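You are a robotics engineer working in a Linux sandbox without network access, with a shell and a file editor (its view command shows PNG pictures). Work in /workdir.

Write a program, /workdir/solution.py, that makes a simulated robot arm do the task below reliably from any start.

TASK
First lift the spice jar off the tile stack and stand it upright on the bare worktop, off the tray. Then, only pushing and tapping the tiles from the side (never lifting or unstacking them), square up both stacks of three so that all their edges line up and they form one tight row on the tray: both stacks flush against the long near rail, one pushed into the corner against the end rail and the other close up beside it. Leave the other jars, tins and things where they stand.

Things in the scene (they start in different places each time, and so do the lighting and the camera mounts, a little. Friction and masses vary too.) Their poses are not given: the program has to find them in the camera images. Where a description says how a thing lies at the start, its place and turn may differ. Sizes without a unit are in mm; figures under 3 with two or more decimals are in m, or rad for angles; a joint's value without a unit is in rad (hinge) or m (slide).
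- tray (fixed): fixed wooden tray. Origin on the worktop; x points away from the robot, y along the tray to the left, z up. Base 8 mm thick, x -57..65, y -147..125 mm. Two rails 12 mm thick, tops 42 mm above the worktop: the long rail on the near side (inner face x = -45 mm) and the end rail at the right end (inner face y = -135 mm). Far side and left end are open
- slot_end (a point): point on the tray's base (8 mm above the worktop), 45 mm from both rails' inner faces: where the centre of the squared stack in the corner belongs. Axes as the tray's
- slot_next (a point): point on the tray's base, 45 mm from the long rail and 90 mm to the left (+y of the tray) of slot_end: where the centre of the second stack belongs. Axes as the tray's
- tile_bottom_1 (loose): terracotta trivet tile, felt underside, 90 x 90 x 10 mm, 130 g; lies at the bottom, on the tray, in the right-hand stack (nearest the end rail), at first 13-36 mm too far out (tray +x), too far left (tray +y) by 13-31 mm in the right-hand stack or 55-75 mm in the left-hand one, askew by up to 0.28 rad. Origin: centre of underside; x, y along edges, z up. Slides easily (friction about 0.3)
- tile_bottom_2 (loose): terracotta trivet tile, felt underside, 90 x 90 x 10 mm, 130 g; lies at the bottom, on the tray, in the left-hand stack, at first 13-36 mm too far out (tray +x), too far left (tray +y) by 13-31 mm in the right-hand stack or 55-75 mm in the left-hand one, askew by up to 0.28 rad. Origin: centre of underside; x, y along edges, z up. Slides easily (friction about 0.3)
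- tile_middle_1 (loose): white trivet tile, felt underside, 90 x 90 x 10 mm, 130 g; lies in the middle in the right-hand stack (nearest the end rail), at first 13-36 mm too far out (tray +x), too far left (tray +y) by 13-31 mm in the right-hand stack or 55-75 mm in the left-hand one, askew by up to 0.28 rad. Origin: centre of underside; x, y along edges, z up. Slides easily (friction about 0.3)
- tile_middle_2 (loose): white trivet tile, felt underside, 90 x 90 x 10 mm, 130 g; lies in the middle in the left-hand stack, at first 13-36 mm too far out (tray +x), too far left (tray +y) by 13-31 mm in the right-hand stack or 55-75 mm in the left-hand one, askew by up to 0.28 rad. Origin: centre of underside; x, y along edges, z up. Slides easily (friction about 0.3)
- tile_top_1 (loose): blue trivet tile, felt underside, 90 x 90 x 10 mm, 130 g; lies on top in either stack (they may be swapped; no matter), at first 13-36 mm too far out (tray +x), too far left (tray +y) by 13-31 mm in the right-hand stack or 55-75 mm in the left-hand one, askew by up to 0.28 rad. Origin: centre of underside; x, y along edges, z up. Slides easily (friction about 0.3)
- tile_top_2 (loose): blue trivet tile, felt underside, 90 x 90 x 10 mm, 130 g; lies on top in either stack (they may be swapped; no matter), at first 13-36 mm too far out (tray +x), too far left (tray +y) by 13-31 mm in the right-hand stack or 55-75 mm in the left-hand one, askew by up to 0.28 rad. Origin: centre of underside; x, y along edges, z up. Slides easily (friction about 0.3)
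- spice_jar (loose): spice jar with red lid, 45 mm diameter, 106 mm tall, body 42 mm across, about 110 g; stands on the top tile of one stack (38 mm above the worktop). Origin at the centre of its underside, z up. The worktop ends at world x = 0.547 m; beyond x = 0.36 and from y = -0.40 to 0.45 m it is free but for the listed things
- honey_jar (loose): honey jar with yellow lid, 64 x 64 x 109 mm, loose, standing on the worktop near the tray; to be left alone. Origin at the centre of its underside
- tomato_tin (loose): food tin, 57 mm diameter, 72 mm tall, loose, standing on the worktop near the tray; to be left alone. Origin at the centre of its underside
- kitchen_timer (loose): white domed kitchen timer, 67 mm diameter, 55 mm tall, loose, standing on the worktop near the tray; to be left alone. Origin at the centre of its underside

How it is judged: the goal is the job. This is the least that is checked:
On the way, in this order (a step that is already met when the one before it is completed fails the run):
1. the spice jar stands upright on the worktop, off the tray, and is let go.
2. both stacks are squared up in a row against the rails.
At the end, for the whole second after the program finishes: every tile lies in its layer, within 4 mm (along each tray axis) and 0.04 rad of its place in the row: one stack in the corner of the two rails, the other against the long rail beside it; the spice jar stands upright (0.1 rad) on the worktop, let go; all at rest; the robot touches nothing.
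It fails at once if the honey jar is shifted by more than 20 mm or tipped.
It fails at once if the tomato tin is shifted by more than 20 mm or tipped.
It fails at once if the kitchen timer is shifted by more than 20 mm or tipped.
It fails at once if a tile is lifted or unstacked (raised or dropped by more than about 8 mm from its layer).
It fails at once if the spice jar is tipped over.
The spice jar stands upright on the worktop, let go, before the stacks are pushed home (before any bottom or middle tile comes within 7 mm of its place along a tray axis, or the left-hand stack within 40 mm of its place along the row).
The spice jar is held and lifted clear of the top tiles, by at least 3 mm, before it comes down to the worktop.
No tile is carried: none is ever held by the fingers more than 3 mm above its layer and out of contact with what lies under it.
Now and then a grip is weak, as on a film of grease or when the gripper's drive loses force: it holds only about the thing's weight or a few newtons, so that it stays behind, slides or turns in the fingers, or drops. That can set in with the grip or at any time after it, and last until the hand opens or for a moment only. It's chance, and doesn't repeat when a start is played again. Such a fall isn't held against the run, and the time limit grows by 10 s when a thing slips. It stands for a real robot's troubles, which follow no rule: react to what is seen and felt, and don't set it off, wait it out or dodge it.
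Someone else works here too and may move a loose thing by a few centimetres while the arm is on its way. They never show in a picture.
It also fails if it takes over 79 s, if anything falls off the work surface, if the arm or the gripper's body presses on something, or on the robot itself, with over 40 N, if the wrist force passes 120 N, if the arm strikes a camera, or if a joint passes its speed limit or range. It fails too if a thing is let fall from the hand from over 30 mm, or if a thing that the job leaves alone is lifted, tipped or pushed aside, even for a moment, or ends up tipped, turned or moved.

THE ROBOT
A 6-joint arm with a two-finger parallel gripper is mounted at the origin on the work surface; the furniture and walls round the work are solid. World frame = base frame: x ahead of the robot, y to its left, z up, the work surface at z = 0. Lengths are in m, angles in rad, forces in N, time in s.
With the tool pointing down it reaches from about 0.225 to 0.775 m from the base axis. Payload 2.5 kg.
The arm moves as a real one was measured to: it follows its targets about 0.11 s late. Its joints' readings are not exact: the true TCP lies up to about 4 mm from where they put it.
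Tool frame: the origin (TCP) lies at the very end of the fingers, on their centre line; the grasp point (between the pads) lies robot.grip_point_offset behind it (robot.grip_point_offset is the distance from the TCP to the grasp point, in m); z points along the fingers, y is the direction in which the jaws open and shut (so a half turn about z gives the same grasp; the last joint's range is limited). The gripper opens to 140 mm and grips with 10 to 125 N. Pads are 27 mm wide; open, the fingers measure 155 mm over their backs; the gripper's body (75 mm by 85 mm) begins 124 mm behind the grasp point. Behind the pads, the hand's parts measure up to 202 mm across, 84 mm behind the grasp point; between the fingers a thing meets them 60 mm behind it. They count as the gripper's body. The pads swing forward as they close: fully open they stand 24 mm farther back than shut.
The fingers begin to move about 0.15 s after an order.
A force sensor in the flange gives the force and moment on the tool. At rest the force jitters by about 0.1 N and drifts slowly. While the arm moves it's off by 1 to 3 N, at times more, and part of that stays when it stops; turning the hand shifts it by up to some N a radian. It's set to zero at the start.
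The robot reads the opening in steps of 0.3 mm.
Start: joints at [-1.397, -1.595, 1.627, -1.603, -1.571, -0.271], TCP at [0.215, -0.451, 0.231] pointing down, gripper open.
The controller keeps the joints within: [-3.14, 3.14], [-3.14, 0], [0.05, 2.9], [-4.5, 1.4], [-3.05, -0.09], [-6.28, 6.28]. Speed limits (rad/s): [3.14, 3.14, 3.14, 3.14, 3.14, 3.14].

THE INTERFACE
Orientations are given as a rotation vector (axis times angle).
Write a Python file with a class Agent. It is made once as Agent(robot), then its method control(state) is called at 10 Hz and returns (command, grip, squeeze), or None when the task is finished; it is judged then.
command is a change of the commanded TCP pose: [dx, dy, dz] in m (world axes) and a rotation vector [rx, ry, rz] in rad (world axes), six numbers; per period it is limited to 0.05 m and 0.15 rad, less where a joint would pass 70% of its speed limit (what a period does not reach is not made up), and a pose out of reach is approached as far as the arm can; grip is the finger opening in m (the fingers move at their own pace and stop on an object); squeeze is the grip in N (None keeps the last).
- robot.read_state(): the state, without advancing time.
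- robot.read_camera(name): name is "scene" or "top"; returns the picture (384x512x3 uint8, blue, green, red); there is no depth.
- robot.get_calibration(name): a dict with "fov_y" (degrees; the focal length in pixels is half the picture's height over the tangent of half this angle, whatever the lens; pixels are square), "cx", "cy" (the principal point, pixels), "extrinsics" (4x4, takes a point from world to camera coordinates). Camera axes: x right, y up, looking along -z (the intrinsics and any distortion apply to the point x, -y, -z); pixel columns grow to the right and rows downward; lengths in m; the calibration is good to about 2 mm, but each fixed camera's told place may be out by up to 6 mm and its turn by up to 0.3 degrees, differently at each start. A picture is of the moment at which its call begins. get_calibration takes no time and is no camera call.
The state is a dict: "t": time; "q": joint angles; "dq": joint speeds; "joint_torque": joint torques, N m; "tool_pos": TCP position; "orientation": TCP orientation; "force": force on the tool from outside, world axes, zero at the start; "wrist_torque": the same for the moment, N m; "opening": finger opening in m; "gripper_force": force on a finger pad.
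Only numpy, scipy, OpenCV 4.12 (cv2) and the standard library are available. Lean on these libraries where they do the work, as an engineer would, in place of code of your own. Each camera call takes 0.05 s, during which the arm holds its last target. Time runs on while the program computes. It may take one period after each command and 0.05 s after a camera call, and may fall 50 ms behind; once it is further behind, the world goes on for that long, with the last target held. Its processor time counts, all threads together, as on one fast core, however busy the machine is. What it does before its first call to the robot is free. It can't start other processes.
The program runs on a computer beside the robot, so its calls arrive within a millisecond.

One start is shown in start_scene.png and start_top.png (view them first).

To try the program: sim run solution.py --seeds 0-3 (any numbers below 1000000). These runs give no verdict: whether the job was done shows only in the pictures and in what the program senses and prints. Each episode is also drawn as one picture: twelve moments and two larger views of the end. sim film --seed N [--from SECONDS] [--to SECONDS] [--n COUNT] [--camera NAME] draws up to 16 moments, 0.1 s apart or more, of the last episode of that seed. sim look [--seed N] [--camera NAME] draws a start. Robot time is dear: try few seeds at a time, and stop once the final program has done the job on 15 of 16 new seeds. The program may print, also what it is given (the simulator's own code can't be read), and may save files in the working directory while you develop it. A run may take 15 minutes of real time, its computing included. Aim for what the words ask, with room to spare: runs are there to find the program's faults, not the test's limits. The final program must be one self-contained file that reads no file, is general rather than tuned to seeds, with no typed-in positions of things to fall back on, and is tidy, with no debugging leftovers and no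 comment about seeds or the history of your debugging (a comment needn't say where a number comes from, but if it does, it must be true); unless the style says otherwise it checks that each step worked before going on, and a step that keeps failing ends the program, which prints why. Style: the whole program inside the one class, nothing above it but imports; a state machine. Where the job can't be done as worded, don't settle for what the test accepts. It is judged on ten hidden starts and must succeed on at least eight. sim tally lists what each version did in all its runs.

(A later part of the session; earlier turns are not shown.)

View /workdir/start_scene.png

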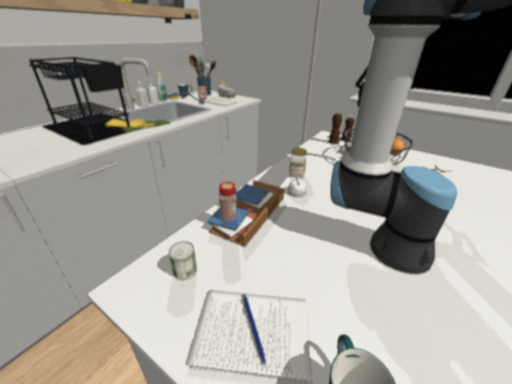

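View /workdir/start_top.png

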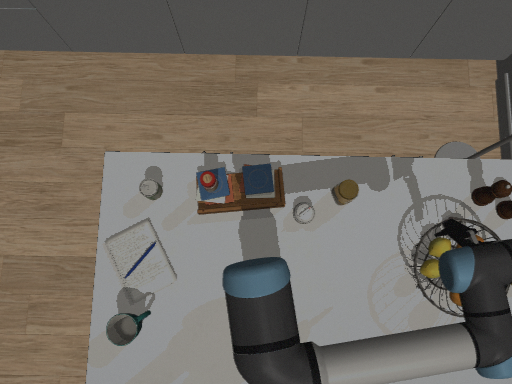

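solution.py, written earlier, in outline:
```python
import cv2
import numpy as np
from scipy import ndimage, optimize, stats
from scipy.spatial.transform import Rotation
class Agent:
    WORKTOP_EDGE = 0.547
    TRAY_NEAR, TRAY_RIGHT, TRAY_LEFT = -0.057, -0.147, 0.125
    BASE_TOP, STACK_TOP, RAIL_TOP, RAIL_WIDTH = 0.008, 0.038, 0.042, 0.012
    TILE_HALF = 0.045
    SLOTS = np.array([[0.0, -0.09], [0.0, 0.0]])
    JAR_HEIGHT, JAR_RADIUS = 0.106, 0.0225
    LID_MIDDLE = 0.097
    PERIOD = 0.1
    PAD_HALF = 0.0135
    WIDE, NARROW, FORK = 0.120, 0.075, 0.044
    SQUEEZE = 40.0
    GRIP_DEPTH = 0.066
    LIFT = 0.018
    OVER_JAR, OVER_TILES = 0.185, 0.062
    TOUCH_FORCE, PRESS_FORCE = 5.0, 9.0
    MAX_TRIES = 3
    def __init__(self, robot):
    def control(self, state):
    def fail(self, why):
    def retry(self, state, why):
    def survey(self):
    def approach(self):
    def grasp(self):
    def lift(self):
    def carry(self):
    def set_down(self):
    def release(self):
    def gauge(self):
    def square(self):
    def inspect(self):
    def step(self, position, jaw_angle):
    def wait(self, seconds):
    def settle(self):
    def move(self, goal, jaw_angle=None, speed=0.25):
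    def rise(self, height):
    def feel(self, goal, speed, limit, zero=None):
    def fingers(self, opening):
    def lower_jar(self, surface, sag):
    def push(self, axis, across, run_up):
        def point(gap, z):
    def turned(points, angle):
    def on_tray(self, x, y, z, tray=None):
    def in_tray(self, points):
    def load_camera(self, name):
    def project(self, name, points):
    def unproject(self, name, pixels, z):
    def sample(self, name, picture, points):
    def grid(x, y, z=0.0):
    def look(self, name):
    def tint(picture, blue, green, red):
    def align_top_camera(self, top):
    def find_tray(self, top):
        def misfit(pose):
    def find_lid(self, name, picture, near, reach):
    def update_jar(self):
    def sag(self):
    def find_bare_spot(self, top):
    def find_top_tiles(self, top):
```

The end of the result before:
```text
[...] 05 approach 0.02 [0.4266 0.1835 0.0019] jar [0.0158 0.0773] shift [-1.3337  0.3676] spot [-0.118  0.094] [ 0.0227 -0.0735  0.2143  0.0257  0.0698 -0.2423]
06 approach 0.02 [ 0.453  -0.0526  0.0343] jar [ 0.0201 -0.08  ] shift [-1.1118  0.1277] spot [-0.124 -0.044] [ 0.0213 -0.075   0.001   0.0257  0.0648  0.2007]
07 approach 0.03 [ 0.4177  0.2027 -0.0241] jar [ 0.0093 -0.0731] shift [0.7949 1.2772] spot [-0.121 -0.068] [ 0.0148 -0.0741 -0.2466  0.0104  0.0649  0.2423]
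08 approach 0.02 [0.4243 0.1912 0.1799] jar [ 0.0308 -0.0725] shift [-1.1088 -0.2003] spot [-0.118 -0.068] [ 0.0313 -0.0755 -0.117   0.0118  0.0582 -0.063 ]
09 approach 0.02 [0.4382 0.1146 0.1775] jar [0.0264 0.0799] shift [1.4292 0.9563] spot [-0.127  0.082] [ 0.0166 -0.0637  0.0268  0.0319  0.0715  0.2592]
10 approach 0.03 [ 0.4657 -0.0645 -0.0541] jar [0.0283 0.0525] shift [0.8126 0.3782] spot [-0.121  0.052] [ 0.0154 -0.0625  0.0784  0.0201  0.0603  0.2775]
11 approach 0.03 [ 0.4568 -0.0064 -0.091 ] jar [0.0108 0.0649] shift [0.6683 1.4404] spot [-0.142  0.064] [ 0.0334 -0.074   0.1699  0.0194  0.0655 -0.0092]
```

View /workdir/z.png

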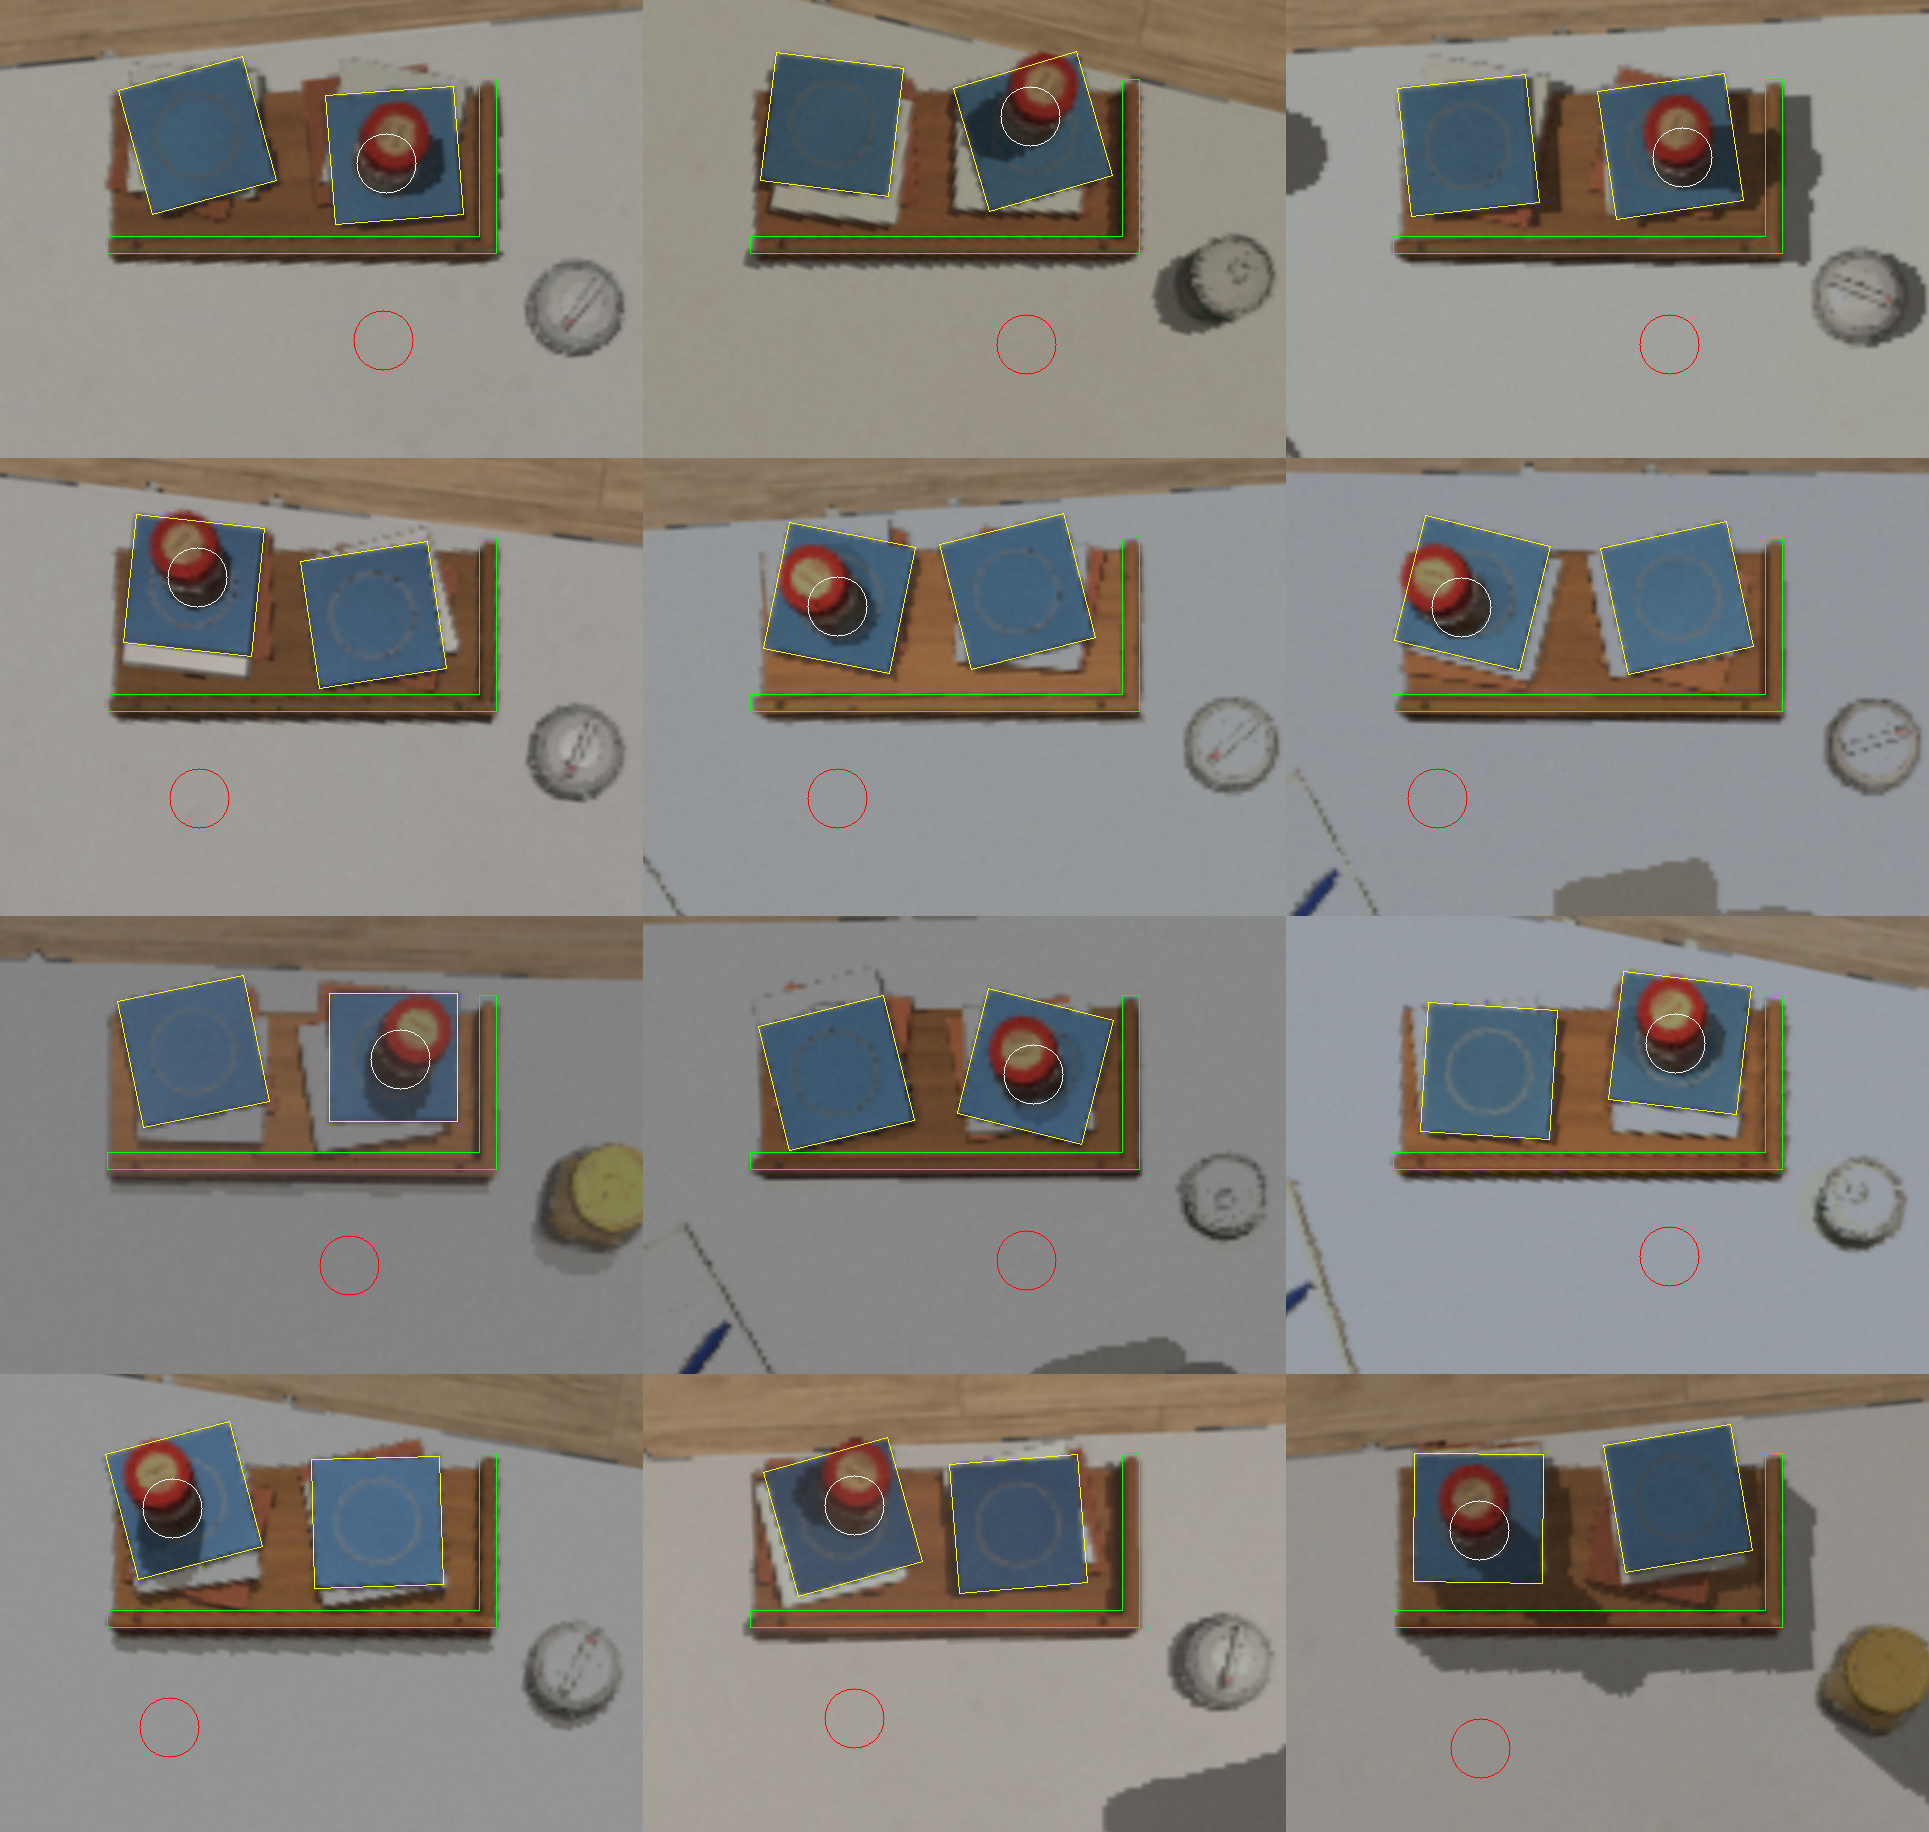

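```bash
cd /workdir; cat > wrap.txt <<'E'

import pickle, os, time
_A = Agent
class Agent(_A):
    def __init__(s, robot):
        s.log=[]; s.pics=[]; s.notes=[]
        rc=robot.read_camera
        class P:
            def __getattr__(p,k): return getattr(robot,k)
            def read_camera(p,n):
                im=rc(n); s.pics.append((s.now['t'],s.state,n,im,s.now['tool_pos'])); return im
        super().__init__(P())
        s.cal={n:robot.get_calibration(n) for n in ('top','scene')}
    def sag(s):
        v=super().sag(); s.notes.append((round(s.now['t'],2),s.state,'sag',v and round(v*1000,1))); return v
    def update_jar(s,*a,**k):
        v=super().update_jar(*a,**k); s.notes.append((round(s.now['t'],2),s.state,'jar',v and round(v*1000,1))); return v
    def control(s, st):
        out=super().control(st)
        s.log.append((s.state,dict(st),s.target.copy(),s.grip))
        if out is None or st['t']>78.5:
            s.look('top'); s.look('scene')
            n='data/run_%d.pkl'%int(time.time()*1000)
            pickle.dump(dict(log=s.log,pics=s.pics,cal=s.cal,tray=s.tray,cams=s.cameras,notes=s.notes),open(n,'wb'))
            print(n,s.state,'t=%.1f'%st['t'],'zerr %.1f'%(s.z_error*1000),[(a,c,d and float(d)) for a,b,c,d in s.notes])
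        return out
E
cat > show.py <<'E'
import pickle,sys,numpy as np
from solution import Agent
np.set_printoptions(precision=1,suppress=True,linewidth=200,floatmode='fixed')
d=pickle.load(open(sys.argv[1],'rb')); t0,t1=map(float,sys.argv[2:4]); T=d['tray']
f=lambda p:np.r_[Agent.turned(p[:2]-T[:2],-T[2]),p[2]]*1000
for s,st,tg,g in d['log']:
    if t0<=st['t']<=t1: print('%.2f'%st['t'],s[:6],f(st['tool_pos']),f(tg),np.r_[Agent.turned(st['force'][:2],-T[2]),st['force'][2]],'%.1f %.1f'%(st['opening']*1000,st['gripper_force']))
E
cat solution.py wrap.txt > dev.py; sim run dev.py --seeds 0; python3 show.py $(ls data/run*|tail -1) 0 30; ls pics
```

```text
seed 0: ran (48.75 s)
  peaks (forces smoothed over 0.04 s; joint_speed as a share of its limit): {'wrist_N': 36.8, 'joint_speed': 0.52}
  printed:
    push 0 -0.068 -0.0038279076644285818 18.1
    push 0 0.065 -0.0040254229656309735 23.7
    push 1 0.0 -0.0011369309447840457 30.9
    push 0 0.0 -0.003903744569191717 36.1
    push 0 -0.08 -0.003864494807731456 40.2
    push 1 0.0 -0.0011432144990061056 45.1
    [[-0.00194719 -0.08947762 -0.00496296]
     [-0.00181246 -0.00167777 -0.00336929]]
    data/run_1799223597801.pkl done t=47.3 zerr -3.2 [(2.3, 'jar', 0.7), (3.85, 'jar', 4.1), (4.5, 'sag', 0.5), (5.05, 'sag', 0.2), (6.0, 'sag', 0.8), (8.35, 'jar', 2.2)]
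seed 0 drawn, picture: /workdir/pics/film_26_0.png
1 run
0.00 survey [-185.3 -484.0  231.2] [-185.3 -484.0  231.2] [0.0 0.0 0.0] 140.0 0.0
0.10 approa [-185.3 -484.0  231.2] [-183.7 -480.7  230.8] [ 0.0 -0.2  0.1] 140.0 0.0
0.30 approa [-185.0 -483.3  231.1] [-179.4 -471.2  229.8] [-0.6 -1.0  0.2] 120.0 0.0
0.40 approa [-183.2 -479.4  230.6] [-172.5 -456.3  228.1] [-0.9 -1.1  0.7] 120.0 0.0
0.50 approa [-178.8 -470.1  229.6] [-163.5 -436.7  225.9] [-0.5 -1.0  0.0] 120.0 0.0
0.60 approa [-171.9 -455.4  227.9] [-152.6 -413.1  223.3] [-1.0 -1.3 -0.2] 120.0 0.0
0.70 approa [-162.9 -436.0  225.8] [-140.2 -386.2  220.3] [-1.4 -0.9 -0.2] 120.0 0.0
0.80 approa [-152.0 -412.7  223.3] [-126.6 -356.8  217.0] [-0.7 -0.3 -0.7] 120.0 0.0
0.90 approa [-139.6 -386.0  220.3] [-112.2 -325.6  213.5] [-0.2 -1.1 -0.6] 120.0 0.0
1.00 approa [-126.0 -356.8  217.1] [ -97.4 -293.3  209.9] [ 0.6 -0.2 -1.2] 120.0 0.0
1.10 approa [-111.6 -325.9  213.6] [ -82.3 -260.6  206.3] [ 0.9 -0.4 -0.7] 120.0 0.0
1.20 approa [ -96.7 -293.8  210.0] [ -67.4 -228.3  202.7] [ 2.2  1.0 -0.9] 120.0 0.0
1.30 approa [ -81.8 -261.3  206.4] [ -53.0 -197.1  199.2] [-0.4 -0.8 -0.4] 120.0 0.0
1.40 approa [ -67.0 -229.2  202.8] [ -39.5 -167.7  195.9] [ 1.3  1.7 -0.9] 120.0 0.0
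1.50 approa [ -52.7 -198.2  199.3] [ -27.1 -140.8  192.9] [ 1.8  1.2 -0.3] 120.0 0.0
1.60 approa [ -39.4 -168.9  196.1] [ -16.2 -117.2  190.3] [ 1.9  1.1 -0.3] 120.0 0.0
1.70 approa [ -27.2 -142.2  193.1] [ -7.2 -97.6 188.1] [ 1.7 -0.7 -0.3] 120.0 0.0
1.80 approa [ -16.5 -118.6  190.5] [ -0.3 -82.7 186.4] [ 1.7 -0.4 -0.6] 120.0 0.0
1.90 approa [ -7.6 -99.1 188.3] [  4.1 -73.2 185.4] [ 3.1 -0.7 -0.3] 120.0 0.0
2.00 approa [ -0.9 -84.2 186.6] [  5.6 -69.9 185.0] [ 2.4 -0.5 -0.4] 120.0 0.0
2.10 approa [  3.4 -74.7 185.5] [  5.6 -69.9 185.0] [ 2.1 -0.4 -0.3] 120.0 0.0
2.20 approa [  5.2 -70.7 185.1] [  5.6 -69.9 185.0] [ 2.0 -0.4 -0.5] 120.0 0.0
2.30 approa [  5.5 -70.0 185.0] [  5.6 -69.9 185.0] [ 1.5 -0.5 -0.4] 120.0 0.0
2.45 approa [  5.6 -69.9 185.0] [  5.6 -69.9 175.3] [ 1.6 -0.6 -0.6] 120.0 0.0
2.55 approa [  5.8 -69.9 183.1] [  5.6 -69.9 165.5] [ 2.2 -1.0  0.8] 120.0 0.0
2.65 approa [  5.8 -69.9 175.2] [  5.6 -69.9 155.8] [ 3.1 -0.9  0.0] 120.0 0.0
2.75 approa [  5.7 -69.9 165.6] [  5.6 -69.9 146.1] [ 2.3 -0.4 -0.5] 120.0 0.0
2.85 approa [  5.7 -69.9 155.9] [  5.6 -69.9 136.4] [ 2.5 -1.9  0.4] 120.0 0.0
2.95 approa [  5.7 -69.9 146.2] [  5.6 -69.9 126.6] [ 3.0 -0.5  0.8] 120.0 0.0
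3.05 approa [  5.7 -69.9 136.5] [  5.6 -69.9 116.9] [ 3.2 -1.2  0.3] 120.0 0.0
3.15 approa [  5.7 -69.9 126.7] [  5.6 -69.9 107.2] [ 2.7 -1.2 -0.7] 120.0 0.0
3.25 approa [  5.7 -69.9 117.0] [  5.6 -69.9  97.5] [ 2.7 -1.2  0.9] 120.0 0.0
3.35 approa [  5.7 -69.9 107.3] [  5.6 -69.9  87.7] [ 2.1 -1.9  0.5] 120.0 0.0
3.45 approa [  5.7 -69.9  97.6] [  5.6 -69.9  78.0] [ 1.7 -0.8  0.9] 120.0 0.0
3.55 approa [  5.7 -69.9  87.8] [  5.6 -69.9  78.0] [ 2.4 -1.1 -0.7] 120.0 0.0
3.65 approa [  5.4 -69.8  80.0] [  5.6 -69.9  78.0] [ 2.0 -1.0 -1.7] 120.0 0.0
3.75 approa [  5.5 -69.8  78.2] [  5.6 -69.9  78.0] [ 2.4 -0.7 -1.0] 120.0 0.0
3.85 grasp [  5.6 -69.9  78.0] [  5.6 -69.9  78.0] [ 2.2 -1.0 -0.3] 120.0 0.0
4.00 grasp [  5.6 -69.9  78.0] [  5.6 -69.9  78.0] [ 2.0 -0.8 -0.5] 120.0 0.0
4.10 grasp [  5.6 -69.9  78.0] [  5.6 -69.9  78.0] [ 2.3 -1.2 -0.6] 110.2 0.0
4.20 grasp [  5.6 -69.9  78.0] [  5.6 -69.9  78.0] [ 2.3 -0.8 -0.3] 85.1 0.0
4.30 grasp [  5.6 -69.9  78.0] [  5.6 -69.9  78.0] [ 2.3 -0.9 -0.3] 60.0 0.0
4.40 grasp [  5.8 -69.9  78.2] [  5.6 -69.9  78.0] [ 2.0 -1.0  2.1] 43.7 39.3
4.50 lift [  5.8 -69.9  78.2] [  5.6 -69.9  82.7] [ 2.6 -0.8  2.2] 43.7 39.3
4.65 lift [  5.4 -69.8  78.9] [  5.6 -69.9  91.3] [ 2.2 -0.8 -2.6] 43.7 39.5
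4.75 lift [  5.4 -69.8  83.4] [  5.6 -69.9  96.0] [ 2.2 -1.8 -2.0] 43.7 39.5
4.85 lift [  5.6 -69.9  90.5] [  5.6 -69.9  96.0] [ 2.6 -1.7 -1.9] 43.7 39.5
4.95 lift [  5.7 -69.9  94.9] [  5.6 -69.9  96.0] [ 2.5 -0.4 -1.7] 43.7 39.5
5.05 carry [  5.6 -69.9  95.8] [ -1.2 -69.8  96.0] [ 1.9 -0.9 -2.0] 43.7 39.5
5.20 carry [  4.0 -69.8  95.8] [-18.9 -69.5  96.0] [ 2.6 -1.6 -2.3] 43.7 39.5
5.30 carry [ -3.7 -69.8  95.9] [-43.0 -69.1  96.0] [ 4.9 -0.8 -2.4] 43.7 39.5
5.40 carry [-20.6 -69.6  96.0] [-69.4 -68.7  96.0] [ 2.8 -0.4 -3.1] 43.7 39.5
5.50 carry [-43.7 -69.3  96.3] [-93.5 -68.4  96.0] [ 2.1 -1.7 -1.8] 43.7 39.5
5.60 carry [-69.0 -69.0  96.4] [-111.2  -68.1   96.0] [ 1.8 -0.5 -0.9] 43.7 39.5
5.70 carry [-92.1 -68.6  96.3] [-118.0  -68.0   96.0] [ 2.0 -1.3 -1.4] 43.7 39.5
5.80 carry [-108.6  -68.2   96.2] [-118.0  -68.0   96.0] [ 1.4 -0.6 -1.7] 43.7 39.5
5.90 carry [-116.2  -68.0   96.1] [-118.0  -68.0   96.0] [ 1.9 -1.7 -1.1] 43.7 39.5
6.00 set_do [-117.7  -68.0   96.0] [-118.0  -68.0   90.9] [ 3.2 -0.8 -1.3] 43.7 39.5
6.15 set_do [-117.9  -68.0   94.9] [-118.0  -68.0   78.7] [ 2.9 -0.8 -0.8] 43.7 39.5
6.25 set_do [-117.8  -68.1   89.4] [-118.0  -68.0   64.1] [ 1.9 -1.1 -0.4] 43.7 39.5
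6.35 set_do [-117.8  -68.1   78.1] [-118.0  -68.0   51.9] [ 2.3 -0.9 -0.1] 43.7 39.5
6.45 set_do [-117.9  -68.0   64.6] [-118.0  -68.0   46.8] [ 2.1 -0.4 -1.7] 43.7 39.5
6.55 set_do [-118.2  -67.9   53.4] [-118.0  -68.0   46.8] [ 1.4 -1.6 -2.5] 43.7 39.5
6.65 set_do [-118.3  -67.9   48.0] [-118.0  -68.0   46.8] [ 2.5 -0.8 -2.2] 43.7 39.5
6.75 set_do [-118.2  -67.9   46.9] [-118.0  -68.0   45.4] [ 2.5 -0.1 -1.1] 43.7 39.5
6.85 set_do [-118.1  -68.0   46.5] [-118.0  -68.0   44.0] [ 2.6 -0.3 -1.2] 43.7 39.5
6.95 set_do [-118.1  -68.0   45.3] [-118.0  -68.0   42.6] [ 1.8 -0.3 -0.8] 43.7 39.5
7.05 set_do [-118.1  -68.0   43.9] [-118.0  -68.0   41.2] [ 2.1 -1.1 -1.2] 43.7 39.5
7.15 set_do [-118.1  -68.0   42.5] [-118.0  -68.0   39.8] [ 1.9 -0.4 -1.0] 43.7 39.5
7.25 set_do [-118.1  -68.0   41.1] [-118.0  -68.0   38.4] [ 2.3 -0.4 -2.0] 43.7 39.5
7.35 set_do [-117.3  -68.4   40.6] [-118.0  -68.0   40.6] [-1.7  1.4 31.4] 43.7 41.8
7.45 releas [-116.7  -68.7   40.6] [-118.0  -68.0   40.6] [-0.8  0.6 29.0] 43.7 41.7
7.55 releas [-117.3  -68.4   40.9] [-118.0  -68.0   40.6] [ 3.8 -0.9  5.6] 43.7 40.0
7.65 releas [-117.8  -68.1   40.7] [-118.0  -68.0   40.6] [ 2.7 -0.7 -0.4] 53.6 0.0
7.75 releas [-118.0  -68.0   40.6] [-118.0  -68.0   40.6] [ 2.9 -0.3 -0.6] 74.6 0.0
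7.85 releas [-118.0  -68.0   40.6] [-118.0  -68.0   50.5] [ 2.9 -0.5 -0.6] 74.9 0.0
7.95 releas [-118.3  -67.9   42.5] [-118.0  -68.0   74.2] [ 2.3 -0.4 -1.4] 74.9 0.0
8.05 releas [-118.3  -67.9   53.2] [-118.0  -68.0  102.4] [ 2.4  0.1 -3.0] 74.9 0.0
8.15 releas [-117.9  -68.1   75.0] [-118.0  -68.0  126.1] [ 1.4 -1.8 -1.4] 74.9 0.0
8.25 releas [-117.5  -68.3  101.2] [-118.0  -68.0  136.0] [ 2.6 -1.9  0.1] 74.9 0.0
8.35 gauge [-117.3  -68.3  123.0] [-117.3  -66.6  136.0] [ 1.8 -2.3  1.7] 74.9 0.0
8.50 gauge [-117.5  -67.9  135.2] [-115.4  -62.7  136.0] [ 2.9 -0.6 -0.0] 74.9 0.0
8.60 gauge [-116.9  -66.1  135.9] [-112.5  -56.6  136.0] [ 2.5 -1.8 -1.0] 65.1 0.0
8.70 gauge [-115.2  -62.3  136.0] [-108.6  -48.7  136.0] [ 1.7 -1.7  0.2] 44.4 0.0
8.80 gauge [-112.2  -56.3  136.0] [-104.0  -39.2  136.0] [ 2.1 -0.6 -0.7] 44.1 0.0
8.90 gauge [-108.4  -48.5  136.0] [-98.9 -28.6 136.0] [ 1.1 -1.8 -0.8] 44.1 0.0
9.00 gauge [-103.9  -39.1  136.0] [-93.3 -17.1 136.0] [ 0.2 -1.6  0.7] 44.1 0.0
9.10 gauge [-98.7 -28.6 136.0] [-87.5  -5.1 136.0] [-0.6 -0.5 -0.6] 44.1 0.0
9.20 gauge [-93.2 -17.2 136.1] [-81.5   7.1 136.0] [-0.3 -1.3 -0.7] 44.1 0.0
9.30 gauge [-87.4  -5.3 136.1] [-75.7  19.1 136.0] [-1.5 -0.7 -1.0] 44.1 0.0
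9.40 gauge [-81.5   6.8 136.1] [-70.1  30.6 136.0] [-3.5 -0.9  0.8] 44.1 0.0
9.50 gauge [-75.8  18.7 136.1] [-65.0  41.2 136.0] [-3.4 -0.1 -0.3] 44.1 0.0
9.60 gauge [-70.2  30.1 136.1] [-60.4  50.7 136.0] [-1.8 -1.8  1.4] 44.1 0.0
9.70 gauge [-65.1  40.7 136.0] [-56.5  58.6 136.0] [-3.5 -0.8 -0.7] 44.1 0.0
9.80 gauge [-60.6  50.1 136.0] [-53.6  64.7 136.0] [-4.1 -0.9  0.2] 44.1 0.0
9.90 gauge [-56.8  58.1 136.0] [-51.7  68.6 136.0] [-5.6 -1.1 -0.3] 44.1 0.0
10.00 gauge [-53.8  64.1 136.0] [-51.0  70.0 136.0] [-5.2 -1.3 -1.0] 44.1 0.0
10.10 gauge [-52.0  68.0 136.0] [-51.0  70.0 127.1] [-4.4 -1.4  0.4] 44.1 0.0
10.20 gauge [-51.0  69.6 134.2] [-51.0  70.0 105.7] [-5.3 -1.8  0.2] 44.1 0.0
10.30 gauge [-50.4  70.0 124.6] [-51.0  70.0  80.3] [-4.5 -2.4  2.3] 44.1 0.0
10.40 gauge [-50.3  70.0 104.8] [-51.0  70.0  58.9] [-5.4 -1.1  1.1] 44.1 0.0
10.50 gauge [-50.6  70.0  81.2] [-51.0  70.0  50.0] [-5.0 -2.5  0.8] 44.1 0.0
10.60 gauge [-51.2  70.0  61.6] [-51.0  70.0  50.0] [-4.3 -2.4 -0.9] 44.1 0.0
10.70 gauge [-51.4  70.0  52.1] [-51.0  70.0  50.0] [-4.2 -2.0 -0.4] 44.1 0.0
10.80 gauge [-51.2  70.0  50.2] [-51.0  70.0  50.0] [-5.5 -2.1  0.1] 44.1 0.0
10.90 gauge [-51.0  70.0  50.0] [-51.0  70.0  48.9] [-5.2 -1.7  0.7] 44.1 0.0
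11.00 gauge [-51.0  70.0  49.8] [-51.0  70.0  47.8] [-4.9 -1.7  0.1] 44.1 0.0
11.10 gauge [-51.0  70.0  48.9] [-51.0  70.0  46.6] [-5.3 -2.6  0.1] 44.1 0.0
11.20 gauge [-51.0  70.0  47.8] [-51.0  70.0  45.5] [-5.6 -1.9 -0.4] 44.1 0.0
11.30 gauge [-51.0  70.0  46.6] [-51.0  70.0  44.4] [-5.9 -2.4 -0.1] 44.1 0.0
11.40 gauge [-51.0  70.0  45.5] [-51.0  70.0  43.3] [-5.8 -2.3 -0.0] 44.1 0.0
11.50 gauge [-51.0  70.0  44.4] [-51.0  70.0  42.1] [-5.6 -1.9 -1.0] 44.1 0.0
11.60 gauge [-51.0  70.0  43.3] [-51.0  70.0  41.0] [-5.6 -1.9 -0.1] 44.1 0.0
11.70 gauge [-51.0  70.0  42.1] [-51.0  70.0  39.9] [-5.2 -2.1 -0.2] 44.1 0.0
11.80 gauge [-51.0  70.0  41.0] [-51.0  70.0  38.8] [-4.6 -1.8  0.1] 44.1 0.0
11.90 gauge [-51.0  70.0  39.9] [-51.0  70.0  37.6] [-4.2 -2.1 -0.4] 44.1 0.0
12.00 gauge [-51.0  70.0  38.8] [-51.0  70.0  43.9] [-7.3 -2.1 10.2] 44.1 5.8
12.10 gauge [-51.1  70.0  39.3] [-51.0  70.0  55.7] [-4.8 -2.3 -1.6] 44.1 0.0
12.20 gauge [-51.2  70.0  45.1] [-51.0  70.0  62.0] [-4.8 -2.2 -0.7] 44.1 0.0
12.30 square [-50.9  70.0  54.6] [-46.0  66.1  62.0] [-5.7 -1.5 -0.5] 44.1 0.0
12.40 square [-49.7  69.2  60.6] [-32.3  55.6  62.0] [-6.7 -1.4 -0.1] 44.1 0.0
12.50 square [-44.0  64.8  61.9] [-12.2  40.2  62.0] [-5.8 -0.1 -0.1] 44.1 0.0
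12.60 square [-30.8  54.8  62.2] [12.2 21.4 62.0] [-5.6 -0.0  0.4] 44.1 0.0
12.70 square [-11.2  40.0  62.3] [38.8  1.0 62.0] [-5.9 -2.5 -0.2] 44.1 0.0
12.80 square [12.7 21.7 62.4] [ 65.3 -19.4  62.0] [-6.2 -0.9 -0.3] 44.1 0.0
12.90 square [38.7  1.7 62.4] [ 89.7 -38.2  62.0] [-5.8 -1.9 -1.0] 44.1 0.0
13.00 square [ 64.8 -18.5  62.3] [109.8 -53.6  62.0] [-4.4 -2.7  0.3] 44.1 0.0
13.10 square [ 88.7 -37.0  62.2] [123.5 -64.1  62.0] [-4.6 -0.9 -1.2] 44.1 0.0
13.20 square [108.2 -52.3  62.1] [128.5 -68.0  62.0] [-4.8 -2.6  0.4] 44.1 0.0
13.30 square [121.4 -62.6  61.9] [128.5 -68.0  53.6] [-3.7 -3.2 -1.0] 44.1 0.0
13.40 square [127.4 -67.1  60.3] [128.5 -68.0  35.1] [-5.1 -2.2  0.8] 44.1 0.0
13.50 square [128.8 -68.0  51.6] [128.5 -68.0  16.7] [-5.4 -1.5  1.4] 44.1 0.0
13.60 square [128.8 -68.1  35.1] [128.5 -68.0   8.3] [-5.1 -2.0 -0.5] 44.1 0.0
13.70 square [128.4 -68.0  18.7] [128.5 -68.0   8.3] [-5.0 -2.2 -1.4] 44.1 0.0
13.80 square [128.2 -67.9  10.1] [128.5 -68.0   8.3] [-5.3 -2.5 -0.5] 44.1 0.0
13.90 square [128.3 -68.0   8.4] [124.6 -68.0   8.3] [-5.6 -1.6  0.5] 44.1 0.0
14.00 square [127.7 -68.0   8.3] [120.8 -68.0   8.3] [-4.8 -1.2  0.7] 44.1 0.0
14.10 square [124.6 -68.0   8.2] [116.9 -68.0   8.3] [-5.4 -1.5  0.8] 44.1 0.0
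14.20 square [120.8 -68.0   8.3] [113.0 -68.0   8.3] [-4.9 -1.9 -0.2] 44.1 0.0
14.30 square [116.9 -68.0   8.3] [109.2 -68.0   8.3] [-5.0 -1.7 -0.1] 44.1 0.0
14.40 square [113.1 -68.0   8.3] [105.3 -68.0   8.3] [-4.2 -2.9 -0.4] 44.1 0.0
14.50 square [109.2 -68.0   8.3] [101.4 -68.0   8.3] [-4.7 -1.6  0.2] 44.1 0.0
14.60 square [105.4 -68.0   8.3] [ 97.6 -68.0   8.3] [-4.8 -1.9 -0.4] 44.1 0.0
14.70 square [101.5 -68.0   8.3] [ 93.7 -68.0   8.3] [-4.7 -2.0 -0.8] 44.1 0.0
14.80 square [ 97.6 -68.0   8.3] [ 89.8 -68.0   8.3] [-4.7 -2.2 -0.2] 44.1 0.0
14.90 square [ 93.8 -68.0   8.3] [ 86.0 -68.0   8.3] [-4.5 -2.2 -0.6] 44.1 0.2
15.00 square [ 90.0 -68.0   8.3] [ 82.1 -68.0   8.3] [-4.4 -2.2 -0.9] 44.1 0.4
15.10 square [ 86.1 -68.0   8.3] [ 78.2 -68.0   8.3] [-4.2 -1.5  0.4] 44.1 0.4
15.20 square [ 82.3 -68.0   8.4] [ 74.4 -68.0   8.3] [-3.9 -2.7  0.1] 44.1 0.5
15.30 square [ 78.5 -68.0   8.4] [ 70.5 -68.0   8.3] [-3.5 -2.6 -0.4] 44.1 0.5
15.40 square [ 74.6 -68.0   8.4] [ 69.5 -68.0   8.3] [-3.7 -2.4 -0.2] 44.1 0.6
15.50 square [ 71.3 -68.0   8.4] [ 68.5 -68.0   8.3] [-4.0 -2.5  0.1] 44.1 0.6
15.60 square [ 69.8 -68.0   8.4] [ 67.5 -68.0   8.3] [-3.3 -2.9  0.3] 44.1 0.7
15.70 square [ 68.8 -68.0   8.4] [ 66.5 -68.0   8.3] [-2.9 -1.8  0.4] 44.1 0.7
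15.80 square [ 67.8 -68.0   8.4] [ 65.5 -68.0   8.3] [-2.6 -1.5 -0.5] 44.1 0.9
15.90 square [ 66.8 -68.0   8.4] [ 64.5 -68.0   8.3] [-2.8 -1.7 -0.3] 44.1 0.9
16.00 square [ 65.8 -68.0   8.4] [ 63.5 -68.0   8.3] [-3.1 -1.5  0.2] 44.1 0.8
16.10 square [ 64.8 -68.1   8.4] [ 62.5 -68.0   8.3] [-2.7 -1.5  0.2] 44.1 0.8
16.20 square [ 63.8 -68.1   8.4] [ 61.5 -68.0   8.3] [-3.0 -2.1 -0.3] 44.1 0.8
16.30 square [ 62.8 -68.1   8.4] [ 60.5 -68.0   8.3] [-3.0 -2.3  0.0] 44.1 0.8
16.40 square [ 61.8 -68.1   8.4] [ 59.5 -68.0   8.3] [-3.6 -2.5 -0.2] 44.1 1.0
16.50 square [ 60.8 -68.1   8.4] [ 58.5 -68.0   8.3] [-2.6 -1.8 -0.5] 44.1 1.0
16.60 square [ 59.8 -68.1   8.4] [ 57.5 -68.0   8.3] [-2.7 -2.1 -0.1] 44.1 1.0
16.70 square [ 58.8 -68.1   8.4] [ 56.5 -68.0   8.3] [-3.1 -1.8 -0.6] 44.1 1.0
16.80 square [ 57.8 -68.1   8.4] [ 55.5 -68.0   8.3] [-2.6 -1.9 -0.6] 44.1 1.0
16.90 square [ 56.8 -68.1   8.4] [ 54.5 -68.0   8.3] [-2.0 -2.1 -0.3] 44.1 1.0
17.00 square [ 55.8 -68.1   8.4] [ 53.5 -68.0   8.3] [-2.4 -2.8 -0.3] 44.1 1.0
17.10 square [ 55.0 -68.0   8.5] [ 52.5 -68.0   8.3] [ 1.6 -1.6 -1.3] 44.1 3.0
17.20 square [ 54.8 -68.1   8.8] [ 52.5 -68.0   8.3] [ 7.1 -2.1 -1.9] 44.1 5.8
17.30 square [ 54.7 -68.1   9.2] [ 52.5 -68.0   8.3] [10.4 -2.0 -2.2] 44.1 7.7
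17.40 square [ 54.7 -68.1   9.3] [ 52.5 -68.0   8.3] [10.9 -2.0 -2.0] 44.1 8.0
17.50 square [ 54.7 -68.1   9.3] [ 57.6 -68.0   8.3] [11.1 -2.1 -2.2] 44.1 8.0
17.60 square [ 55.0 -68.0   9.0] [ 62.7 -68.0   8.3] [-0.1 -2.1 -2.3] 44.1 2.6
17.70 square [ 57.7 -68.0   8.3] [ 62.7 -68.0  16.7] [-6.2 -1.8 -0.5] 44.1 0.0
17.80 square [ 61.4 -68.0   9.9] [ 62.7 -68.0  35.1] [-5.0 -1.4 -0.8] 44.1 0.0
17.90 square [ 62.2 -67.9  18.5] [ 62.7 -68.0  53.6] [-4.8 -1.0 -2.5] 44.1 0.0
18.00 square [ 62.6 -68.0  35.0] [ 62.7 -68.0  62.0] [-5.8 -1.0 -0.8] 44.1 0.0
18.10 square [ 63.1 -68.1  51.4] [ 66.3 -60.6  62.0] [-5.7 -2.7  0.6] 44.1 0.0
18.20 square [ 63.9 -66.6  60.1] [ 75.7 -41.6  62.0] [-6.1 -3.9 -0.5] 44.1 0.0
18.30 square [ 67.8 -58.3  61.8] [ 88.6 -15.7  62.0] [-4.4 -4.0  0.3] 44.1 0.0
18.40 square [ 76.8 -40.4  62.1] [102.6  12.7  62.0] [-5.4 -2.9 -0.1] 44.1 0.0
18.50 square [ 89.2 -15.7  62.2] [115.4  38.6  62.0] [-6.4 -3.4 -0.4] 44.1 0.0
18.60 square [102.6  11.5  62.2] [124.9  57.6  62.0] [-6.8 -1.4 -0.7] 44.1 0.0
18.70 square [114.8  36.5  62.1] [128.5  65.0  62.0] [-4.0 -2.2 -0.9] 44.1 0.0
18.80 square [123.6  54.8  62.0] [128.5  65.0  53.6] [-4.9  0.0  0.1] 44.1 0.0
18.90 square [127.8  63.1  60.4] [128.5  65.0  35.1] [-3.8 -1.5  0.5] 44.1 0.0
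19.00 square [128.8  64.8  51.6] [128.5  65.0  16.7] [-5.4 -3.2  1.1] 44.1 0.0
19.10 square [128.8  65.0  35.2] [128.5  65.0   8.3] [-5.3 -1.8  0.6] 44.1 0.0
19.20 square [128.3  65.0  18.7] [128.5  65.0   8.3] [-5.8 -2.0 -0.3] 44.1 0.0
19.30 square [128.2  65.0  10.1] [128.5  65.0   8.3] [-6.1 -2.1 -1.4] 44.1 0.0
19.40 square [128.3  65.0   8.4] [124.6  65.0   8.3] [-5.8 -2.8 -0.9] 44.1 0.0
19.50 square [127.7  65.0   8.2] [120.8  65.0   8.3] [-4.9 -2.1 -0.4] 44.1 0.0
19.60 square [124.6  65.0   8.2] [116.9  65.0   8.3] [-4.2 -1.3 -0.5] 44.1 0.0
19.70 square [120.8  65.0   8.3] [113.0  65.0   8.3] [-4.7 -2.2 -0.4] 44.1 0.0
19.80 square [116.9  65.0   8.3] [109.2  65.0   8.3] [-4.9 -1.5 -0.1] 44.1 0.0
19.90 square [113.1  65.0   8.3] [105.3  65.0   8.3] [-5.5 -2.2 -0.2] 44.1 0.0
20.00 square [109.2  65.0   8.3] [101.4  65.0   8.3] [-4.6 -1.5 -0.1] 44.1 0.0
20.10 square [105.4  65.0   8.3] [97.6 65.0  8.3] [-4.6 -2.1 -0.2] 44.1 0.0
20.20 square [101.5  65.0   8.3] [93.7 65.0  8.3] [-4.6 -2.2  0.0] 44.1 0.0
20.30 square [97.6 65.0  8.3] [89.8 65.0  8.3] [-4.8 -1.9  0.0] 44.1 0.0
20.40 square [93.8 65.0  8.3] [86.0 65.0  8.3] [-4.8 -2.4  0.1] 44.1 0.0
20.50 square [89.9 65.0  8.3] [82.1 65.0  8.3] [-4.3 -2.5 -0.7] 44.1 0.0
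20.60 square [86.1 65.0  8.3] [78.2 65.0  8.3] [-2.9 -1.8 -0.3] 44.1 0.4
20.70 square [82.3 65.0  8.3] [74.4 65.0  8.3] [-3.3 -1.7 -0.9] 44.1 0.4
20.80 square [78.4 65.0  8.4] [70.5 65.0  8.3] [-4.1 -2.1  0.1] 44.1 0.4
20.90 square [74.6 65.0  8.4] [69.5 65.0  8.3] [-4.1 -2.1 -0.8] 44.1 0.4
21.00 square [71.3 65.0  8.4] [68.6 65.0  8.3] [-4.6 -2.0  0.1] 44.1 0.5
21.10 square [69.9 65.0  8.4] [67.6 65.0  8.3] [-2.9 -1.6 -0.0] 44.1 0.9
21.20 square [68.9 65.0  8.4] [66.6 65.0  8.3] [-2.9 -1.5  0.3] 44.1 1.0
21.30 square [68.0 65.0  8.4] [65.7 65.0  8.3] [-3.1 -0.9 -0.1] 44.1 1.0
21.40 square [67.0 65.0  8.4] [64.7 65.0  8.3] [-2.6 -1.0  0.4] 44.1 1.0
21.50 square [66.0 65.0  8.4] [63.8 65.0  8.3] [-2.9 -1.1 -0.3] 44.1 1.0
21.60 square [65.1 65.0  8.4] [62.8 65.0  8.3] [-2.2 -1.4 -0.2] 44.1 1.0
21.70 square [64.1 65.0  8.5] [61.8 65.0  8.3] [-2.8 -1.6 -0.6] 44.1 1.0
21.80 square [63.2 65.0  8.5] [60.9 65.0  8.3] [-2.2 -1.0 -0.2] 44.1 1.0
21.90 square [62.2 65.0  8.5] [59.9 65.0  8.3] [-2.6 -1.3  0.2] 44.1 1.0
22.00 square [61.2 65.0  8.5] [58.9 65.0  8.3] [-3.0 -1.2  0.5] 44.1 1.0
22.10 square [60.3 65.0  8.5] [58.0 65.0  8.3] [-2.8 -1.5  0.7] 44.1 1.0
22.20 square [59.3 65.0  8.5] [57.0 65.0  8.3] [-2.6 -1.3 -0.1] 44.1 1.1
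22.30 square [58.3 65.0  8.5] [56.0 65.0  8.3] [-2.7 -1.0  0.0] 44.1 1.0
22.40 square [57.4 65.0  8.5] [55.1 65.0  8.3] [-2.9 -0.9  0.2] 44.1 1.0
22.50 square [56.4 65.0  8.5] [54.1 65.0  8.3] [-2.5 -1.1  0.1] 44.1 1.1
22.60 square [55.4 65.0  8.5] [53.1 65.0  8.3] [-2.9 -1.3  0.1] 44.1 1.1
22.70 square [54.8 65.0  8.6] [52.2 65.0  8.3] [ 2.0 -1.4 -2.0] 44.1 3.3
22.80 square [54.6 65.0  8.9] [52.2 65.0  8.3] [ 7.7 -1.0 -2.5] 44.1 6.1
22.90 square [54.5 65.0  9.3] [52.2 65.0  8.3] [11.0 -0.9 -2.3] 44.1 7.9
23.00 square [54.5 65.0  9.4] [52.2 65.0  8.3] [11.6 -1.1 -2.2] 44.1 8.1
23.10 square [54.5 65.0  9.4] [57.3 65.0  8.3] [11.6 -0.8 -2.3] 44.1 8.2
23.20 square [54.8 65.0  9.1] [62.5 65.0  8.3] [-0.7 -1.0 -0.7] 44.1 2.7
23.30 square [57.4 65.0  8.3] [62.5 65.0 16.7] [-5.3 -1.5  0.1] 44.1 0.0
23.40 square [61.2 65.0  9.9] [62.5 65.0 35.1] [-4.8 -2.0 -1.2] 44.1 0.0
23.50 square [62.0 65.0 18.5] [62.5 65.0 53.6] [-5.5 -1.1 -2.5] 44.1 0.0
23.60 square [62.4 65.0 35.0] [62.5 65.0 62.0] [-4.0 -2.1 -1.0] 44.1 0.0
23.70 square [62.9 65.0 51.5] [61.9 66.0 62.0] [-6.3 -2.0  1.1] 44.1 0.0
23.80 square [62.8 65.2 60.2] [60.1 68.8 62.0] [-4.5 -1.7  0.3] 44.1 0.0
23.90 square [61.8 66.4 61.8] [57.3 73.1 62.0] [-4.6 -1.8 -0.9] 44.1 0.0
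24.00 square [59.9 69.1 62.0] [53.7 78.8 62.0] [-5.1 -2.7 -0.6] 44.1 0.0
24.10 square [57.2 73.4 62.0] [49.4 85.6 62.0] [-4.3 -1.1 -0.1] 44.1 0.0
24.20 square [53.6 79.0 62.0] [44.6 93.1 62.0] [-3.9 -1.6 -0.1] 44.1 0.0
24.30 square [49.4 85.7 62.0] [ 39.4 101.3  62.0] [-3.3 -1.3 -0.7] 44.1 0.0
24.40 square [44.6 93.2 62.0] [ 34.0 109.9  62.0] [-3.5 -0.8 -0.5] 44.1 0.0
24.50 square [ 39.5 101.4  62.0] [ 28.5 118.6  62.0] [-3.0 -1.4 -0.7] 44.1 0.0
24.60 square [ 34.1 109.9  62.0] [ 23.1 127.2  62.0] [-2.0 -0.2  0.8] 44.1 0.0
24.70 square [ 28.6 118.5  62.0] [ 17.9 135.4  62.0] [-2.1 -0.1 -0.7] 44.1 0.0
24.80 square [ 23.2 127.0  62.0] [ 13.0 142.9  62.0] [-1.3  0.2  0.1] 44.1 0.0
24.90 square [ 18.0 135.2  62.0] [  8.7 149.7  62.0] [-0.0  0.2 -0.2] 44.1 0.0
25.00 square [ 13.2 142.7  62.0] [  5.2 155.4  62.0] [ 0.3 -1.0 -0.6] 44.1 0.0
25.10 square [  9.0 149.4  62.0] [  2.4 159.7  62.0] [ 0.9 -0.1 -0.7] 44.1 0.0
25.20 square [  5.4 155.0  62.0] [  0.6 162.5  62.0] [ 1.6 -0.9  0.2] 44.1 0.0
25.30 square [  2.7 159.3  62.0] [  0.0 163.5  62.0] [ 1.7 -0.8  0.1] 44.1 0.0
25.40 square [  0.9 162.1  62.0] [  0.0 163.5  53.6] [ 2.8 -1.1  0.0] 44.1 0.0
25.50 square [  0.4 163.3  60.4] [  0.0 163.5  35.1] [ 2.5 -0.7  1.1] 44.1 0.0
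25.60 square [  0.5 163.6  51.6] [  0.0 163.5  16.7] [ 3.3 -1.8  0.9] 44.1 0.0
25.70 square [  0.4 163.6  35.1] [  0.0 163.5   8.3] [ 1.3 -1.7  1.3] 44.1 0.0
25.80 square [ -0.1 163.5  18.7] [  0.0 163.5   8.3] [ 1.5 -1.2 -1.7] 44.1 0.0
25.90 square [ -0.4 163.4  10.1] [  0.0 163.5   8.3] [ 2.2 -0.8 -1.4] 44.1 0.0
26.00 square [ -0.2 163.5   8.4] [  0.0 163.5   8.3] [ 2.6 -0.9  0.6] 44.1 0.0
26.10 square [ -0.0 163.5   8.3] [ -0.0 159.6   8.3] [ 2.5 -1.0  1.1] 44.1 0.0
26.20 square [  0.0 162.7   8.3] [ -0.0 155.8   8.3] [ 2.0 -1.1  0.1] 44.1 0.0
26.30 square [ -0.0 159.6   8.3] [  0.0 151.9   8.3] [ 2.5 -0.4 -1.0] 44.1 0.0
26.40 square [  0.0 155.8   8.3] [  0.0 148.0   8.3] [ 2.2 -1.3 -0.1] 44.1 0.0
26.50 square [  0.0 151.9   8.3] [  0.0 144.1   8.3] [ 1.8 -0.7  0.4] 44.1 0.0
26.60 square [  0.0 148.0   8.3] [ -0.0 140.2   8.3] [ 1.7 -1.0 -0.1] 44.1 0.0
26.70 square [  0.0 144.2   8.3] [ -0.0 136.4   8.3] [ 1.9 -0.2 -0.6] 44.1 0.0
26.80 square [  0.0 140.3   8.3] [  0.0 132.5   8.3] [ 2.3 -1.2 -0.1] 44.1 0.0
26.90 square [  0.0 136.4   8.3] [  0.0 128.6   8.3] [ 1.8 -1.1 -0.5] 44.1 0.0
27.00 square [  0.0 132.5   8.3] [ -0.0 124.7   8.3] [ 1.6 -0.3  0.3] 44.1 0.0
27.10 square [  0.0 128.7   8.3] [ -0.0 120.9   8.3] [ 3.5 -0.3 -0.7] 44.1 0.0
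27.20 square [  0.0 124.9   8.3] [  0.0 117.0   8.3] [ 2.1  0.3 -0.2] 44.1 0.5
27.30 square [  0.0 121.0   8.3] [  0.0 113.1   8.3] [ 3.5  0.3 -1.6] 44.1 0.5
27.40 square [  0.0 117.2   8.3] [  0.0 109.2   8.3] [ 3.2  0.6 -0.1] 44.1 0.5
27.50 square [  0.0 113.3   8.3] [ -0.0 105.4   8.3] [2.7 1.3 0.4] 44.1 0.5
27.60 square [  0.1 109.4   8.3] [ -0.0 101.5   8.3] [2.3 0.9 0.2] 44.1 0.5
27.70 square [  0.1 105.6   8.3] [ 0.0 97.6  8.3] [ 2.5  0.4 -0.5] 44.1 0.5
27.80 square [  0.1 101.7   8.3] [ 0.0 93.8  8.3] [2.3 0.6 0.2] 44.1 0.5
27.90 square [ 0.1 97.8  8.3] [-0.0 89.9  8.3] [2.6 0.4 0.0] 44.1 0.5
28.00 square [ 0.1 93.9  8.3] [-0.0 86.0  8.3] [2.3 0.5 0.3] 44.1 0.5
28.10 square [ 0.1 90.1  8.3] [-0.0 82.1  8.3] [3.2 0.6 0.7] 44.1 0.6
28.20 square [ 0.1 86.3  8.3] [ 0.0 78.2  8.3] [ 2.2  1.4 -0.6] 44.1 1.0
28.30 square [ 0.1 82.4  8.3] [ 0.0 74.4  8.3] [2.4 2.1 0.4] 44.1 1.0
28.40 square [ 0.1 78.6  8.3] [-0.0 70.5  8.3] [2.9 1.5 0.8] 44.1 1.0
28.50 square [ 0.1 74.8  8.3] [-0.0 69.5  8.3] [2.7 1.7 0.2] 44.1 1.4
28.60 square [ 0.1 71.5  8.3] [-0.0 68.5  8.3] [ 3.4  2.0 -0.4] 44.1 1.3
28.70 square [ 0.1 69.9  8.3] [-0.0 67.5  8.3] [3.4 2.6 0.4] 44.1 1.4
28.80 square [ 0.1 68.9  8.3] [-0.0 66.5  8.3] [3.3 3.1 0.4] 44.1 1.5
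28.90 square [ 0.1 67.9  8.3] [ 0.0 65.5  8.3] [2.8 2.6 0.5] 44.1 1.5
29.00 square [ 0.1 66.9  8.3] [ 0.0 64.5  8.3] [3.4 2.7 0.7] 44.1 1.5
29.10 square [ 0.1 65.9  8.3] [ 0.0 63.5  8.3] [2.9 2.5 0.6] 44.1 1.6
29.20 square [ 0.1 64.9  8.3] [ 0.0 62.5  8.3] [2.9 2.0 0.6] 44.1 1.6
29.30 square [ 0.1 63.9  8.3] [-0.0 61.5  8.3] [2.9 2.7 0.1] 44.1 1.7
29.40 square [ 0.1 62.9  8.3] [-0.0 60.5  8.3] [2.7 2.6 0.4] 44.1 1.7
29.50 square [ 0.1 61.9  8.3] [-0.0 59.5  8.3] [2.6 3.3 0.6] 44.1 1.7
29.60 square [ 0.1 60.9  8.4] [-0.0 58.5  8.3] [ 2.3  2.9 -0.0] 44.1 1.7
29.70 square [ 0.1 60.0  8.3] [-0.0 57.5  8.3] [ 3.2  2.8 -0.4] 44.1 1.7
29.80 square [ 0.1 59.0  8.3] [ 0.0 56.5  8.3] [2.5 3.4 0.5] 44.1 1.7
29.90 square [ 0.1 58.0  8.4] [ 0.0 55.5  8.3] [2.6 4.4 0.0] 44.1 2.1
30.00 square [ 0.1 57.5  8.4] [ 0.0 55.5  8.3] [2.6 9.9 0.9] 44.1 5.0
film_26_0.png
look_1.png
look_10.png
look_11.png
look_12.png
look_2.png
look_3.png
look_4.png
look_5.png
look_6.png
look_7.png
look_8.png
look_9.png
```

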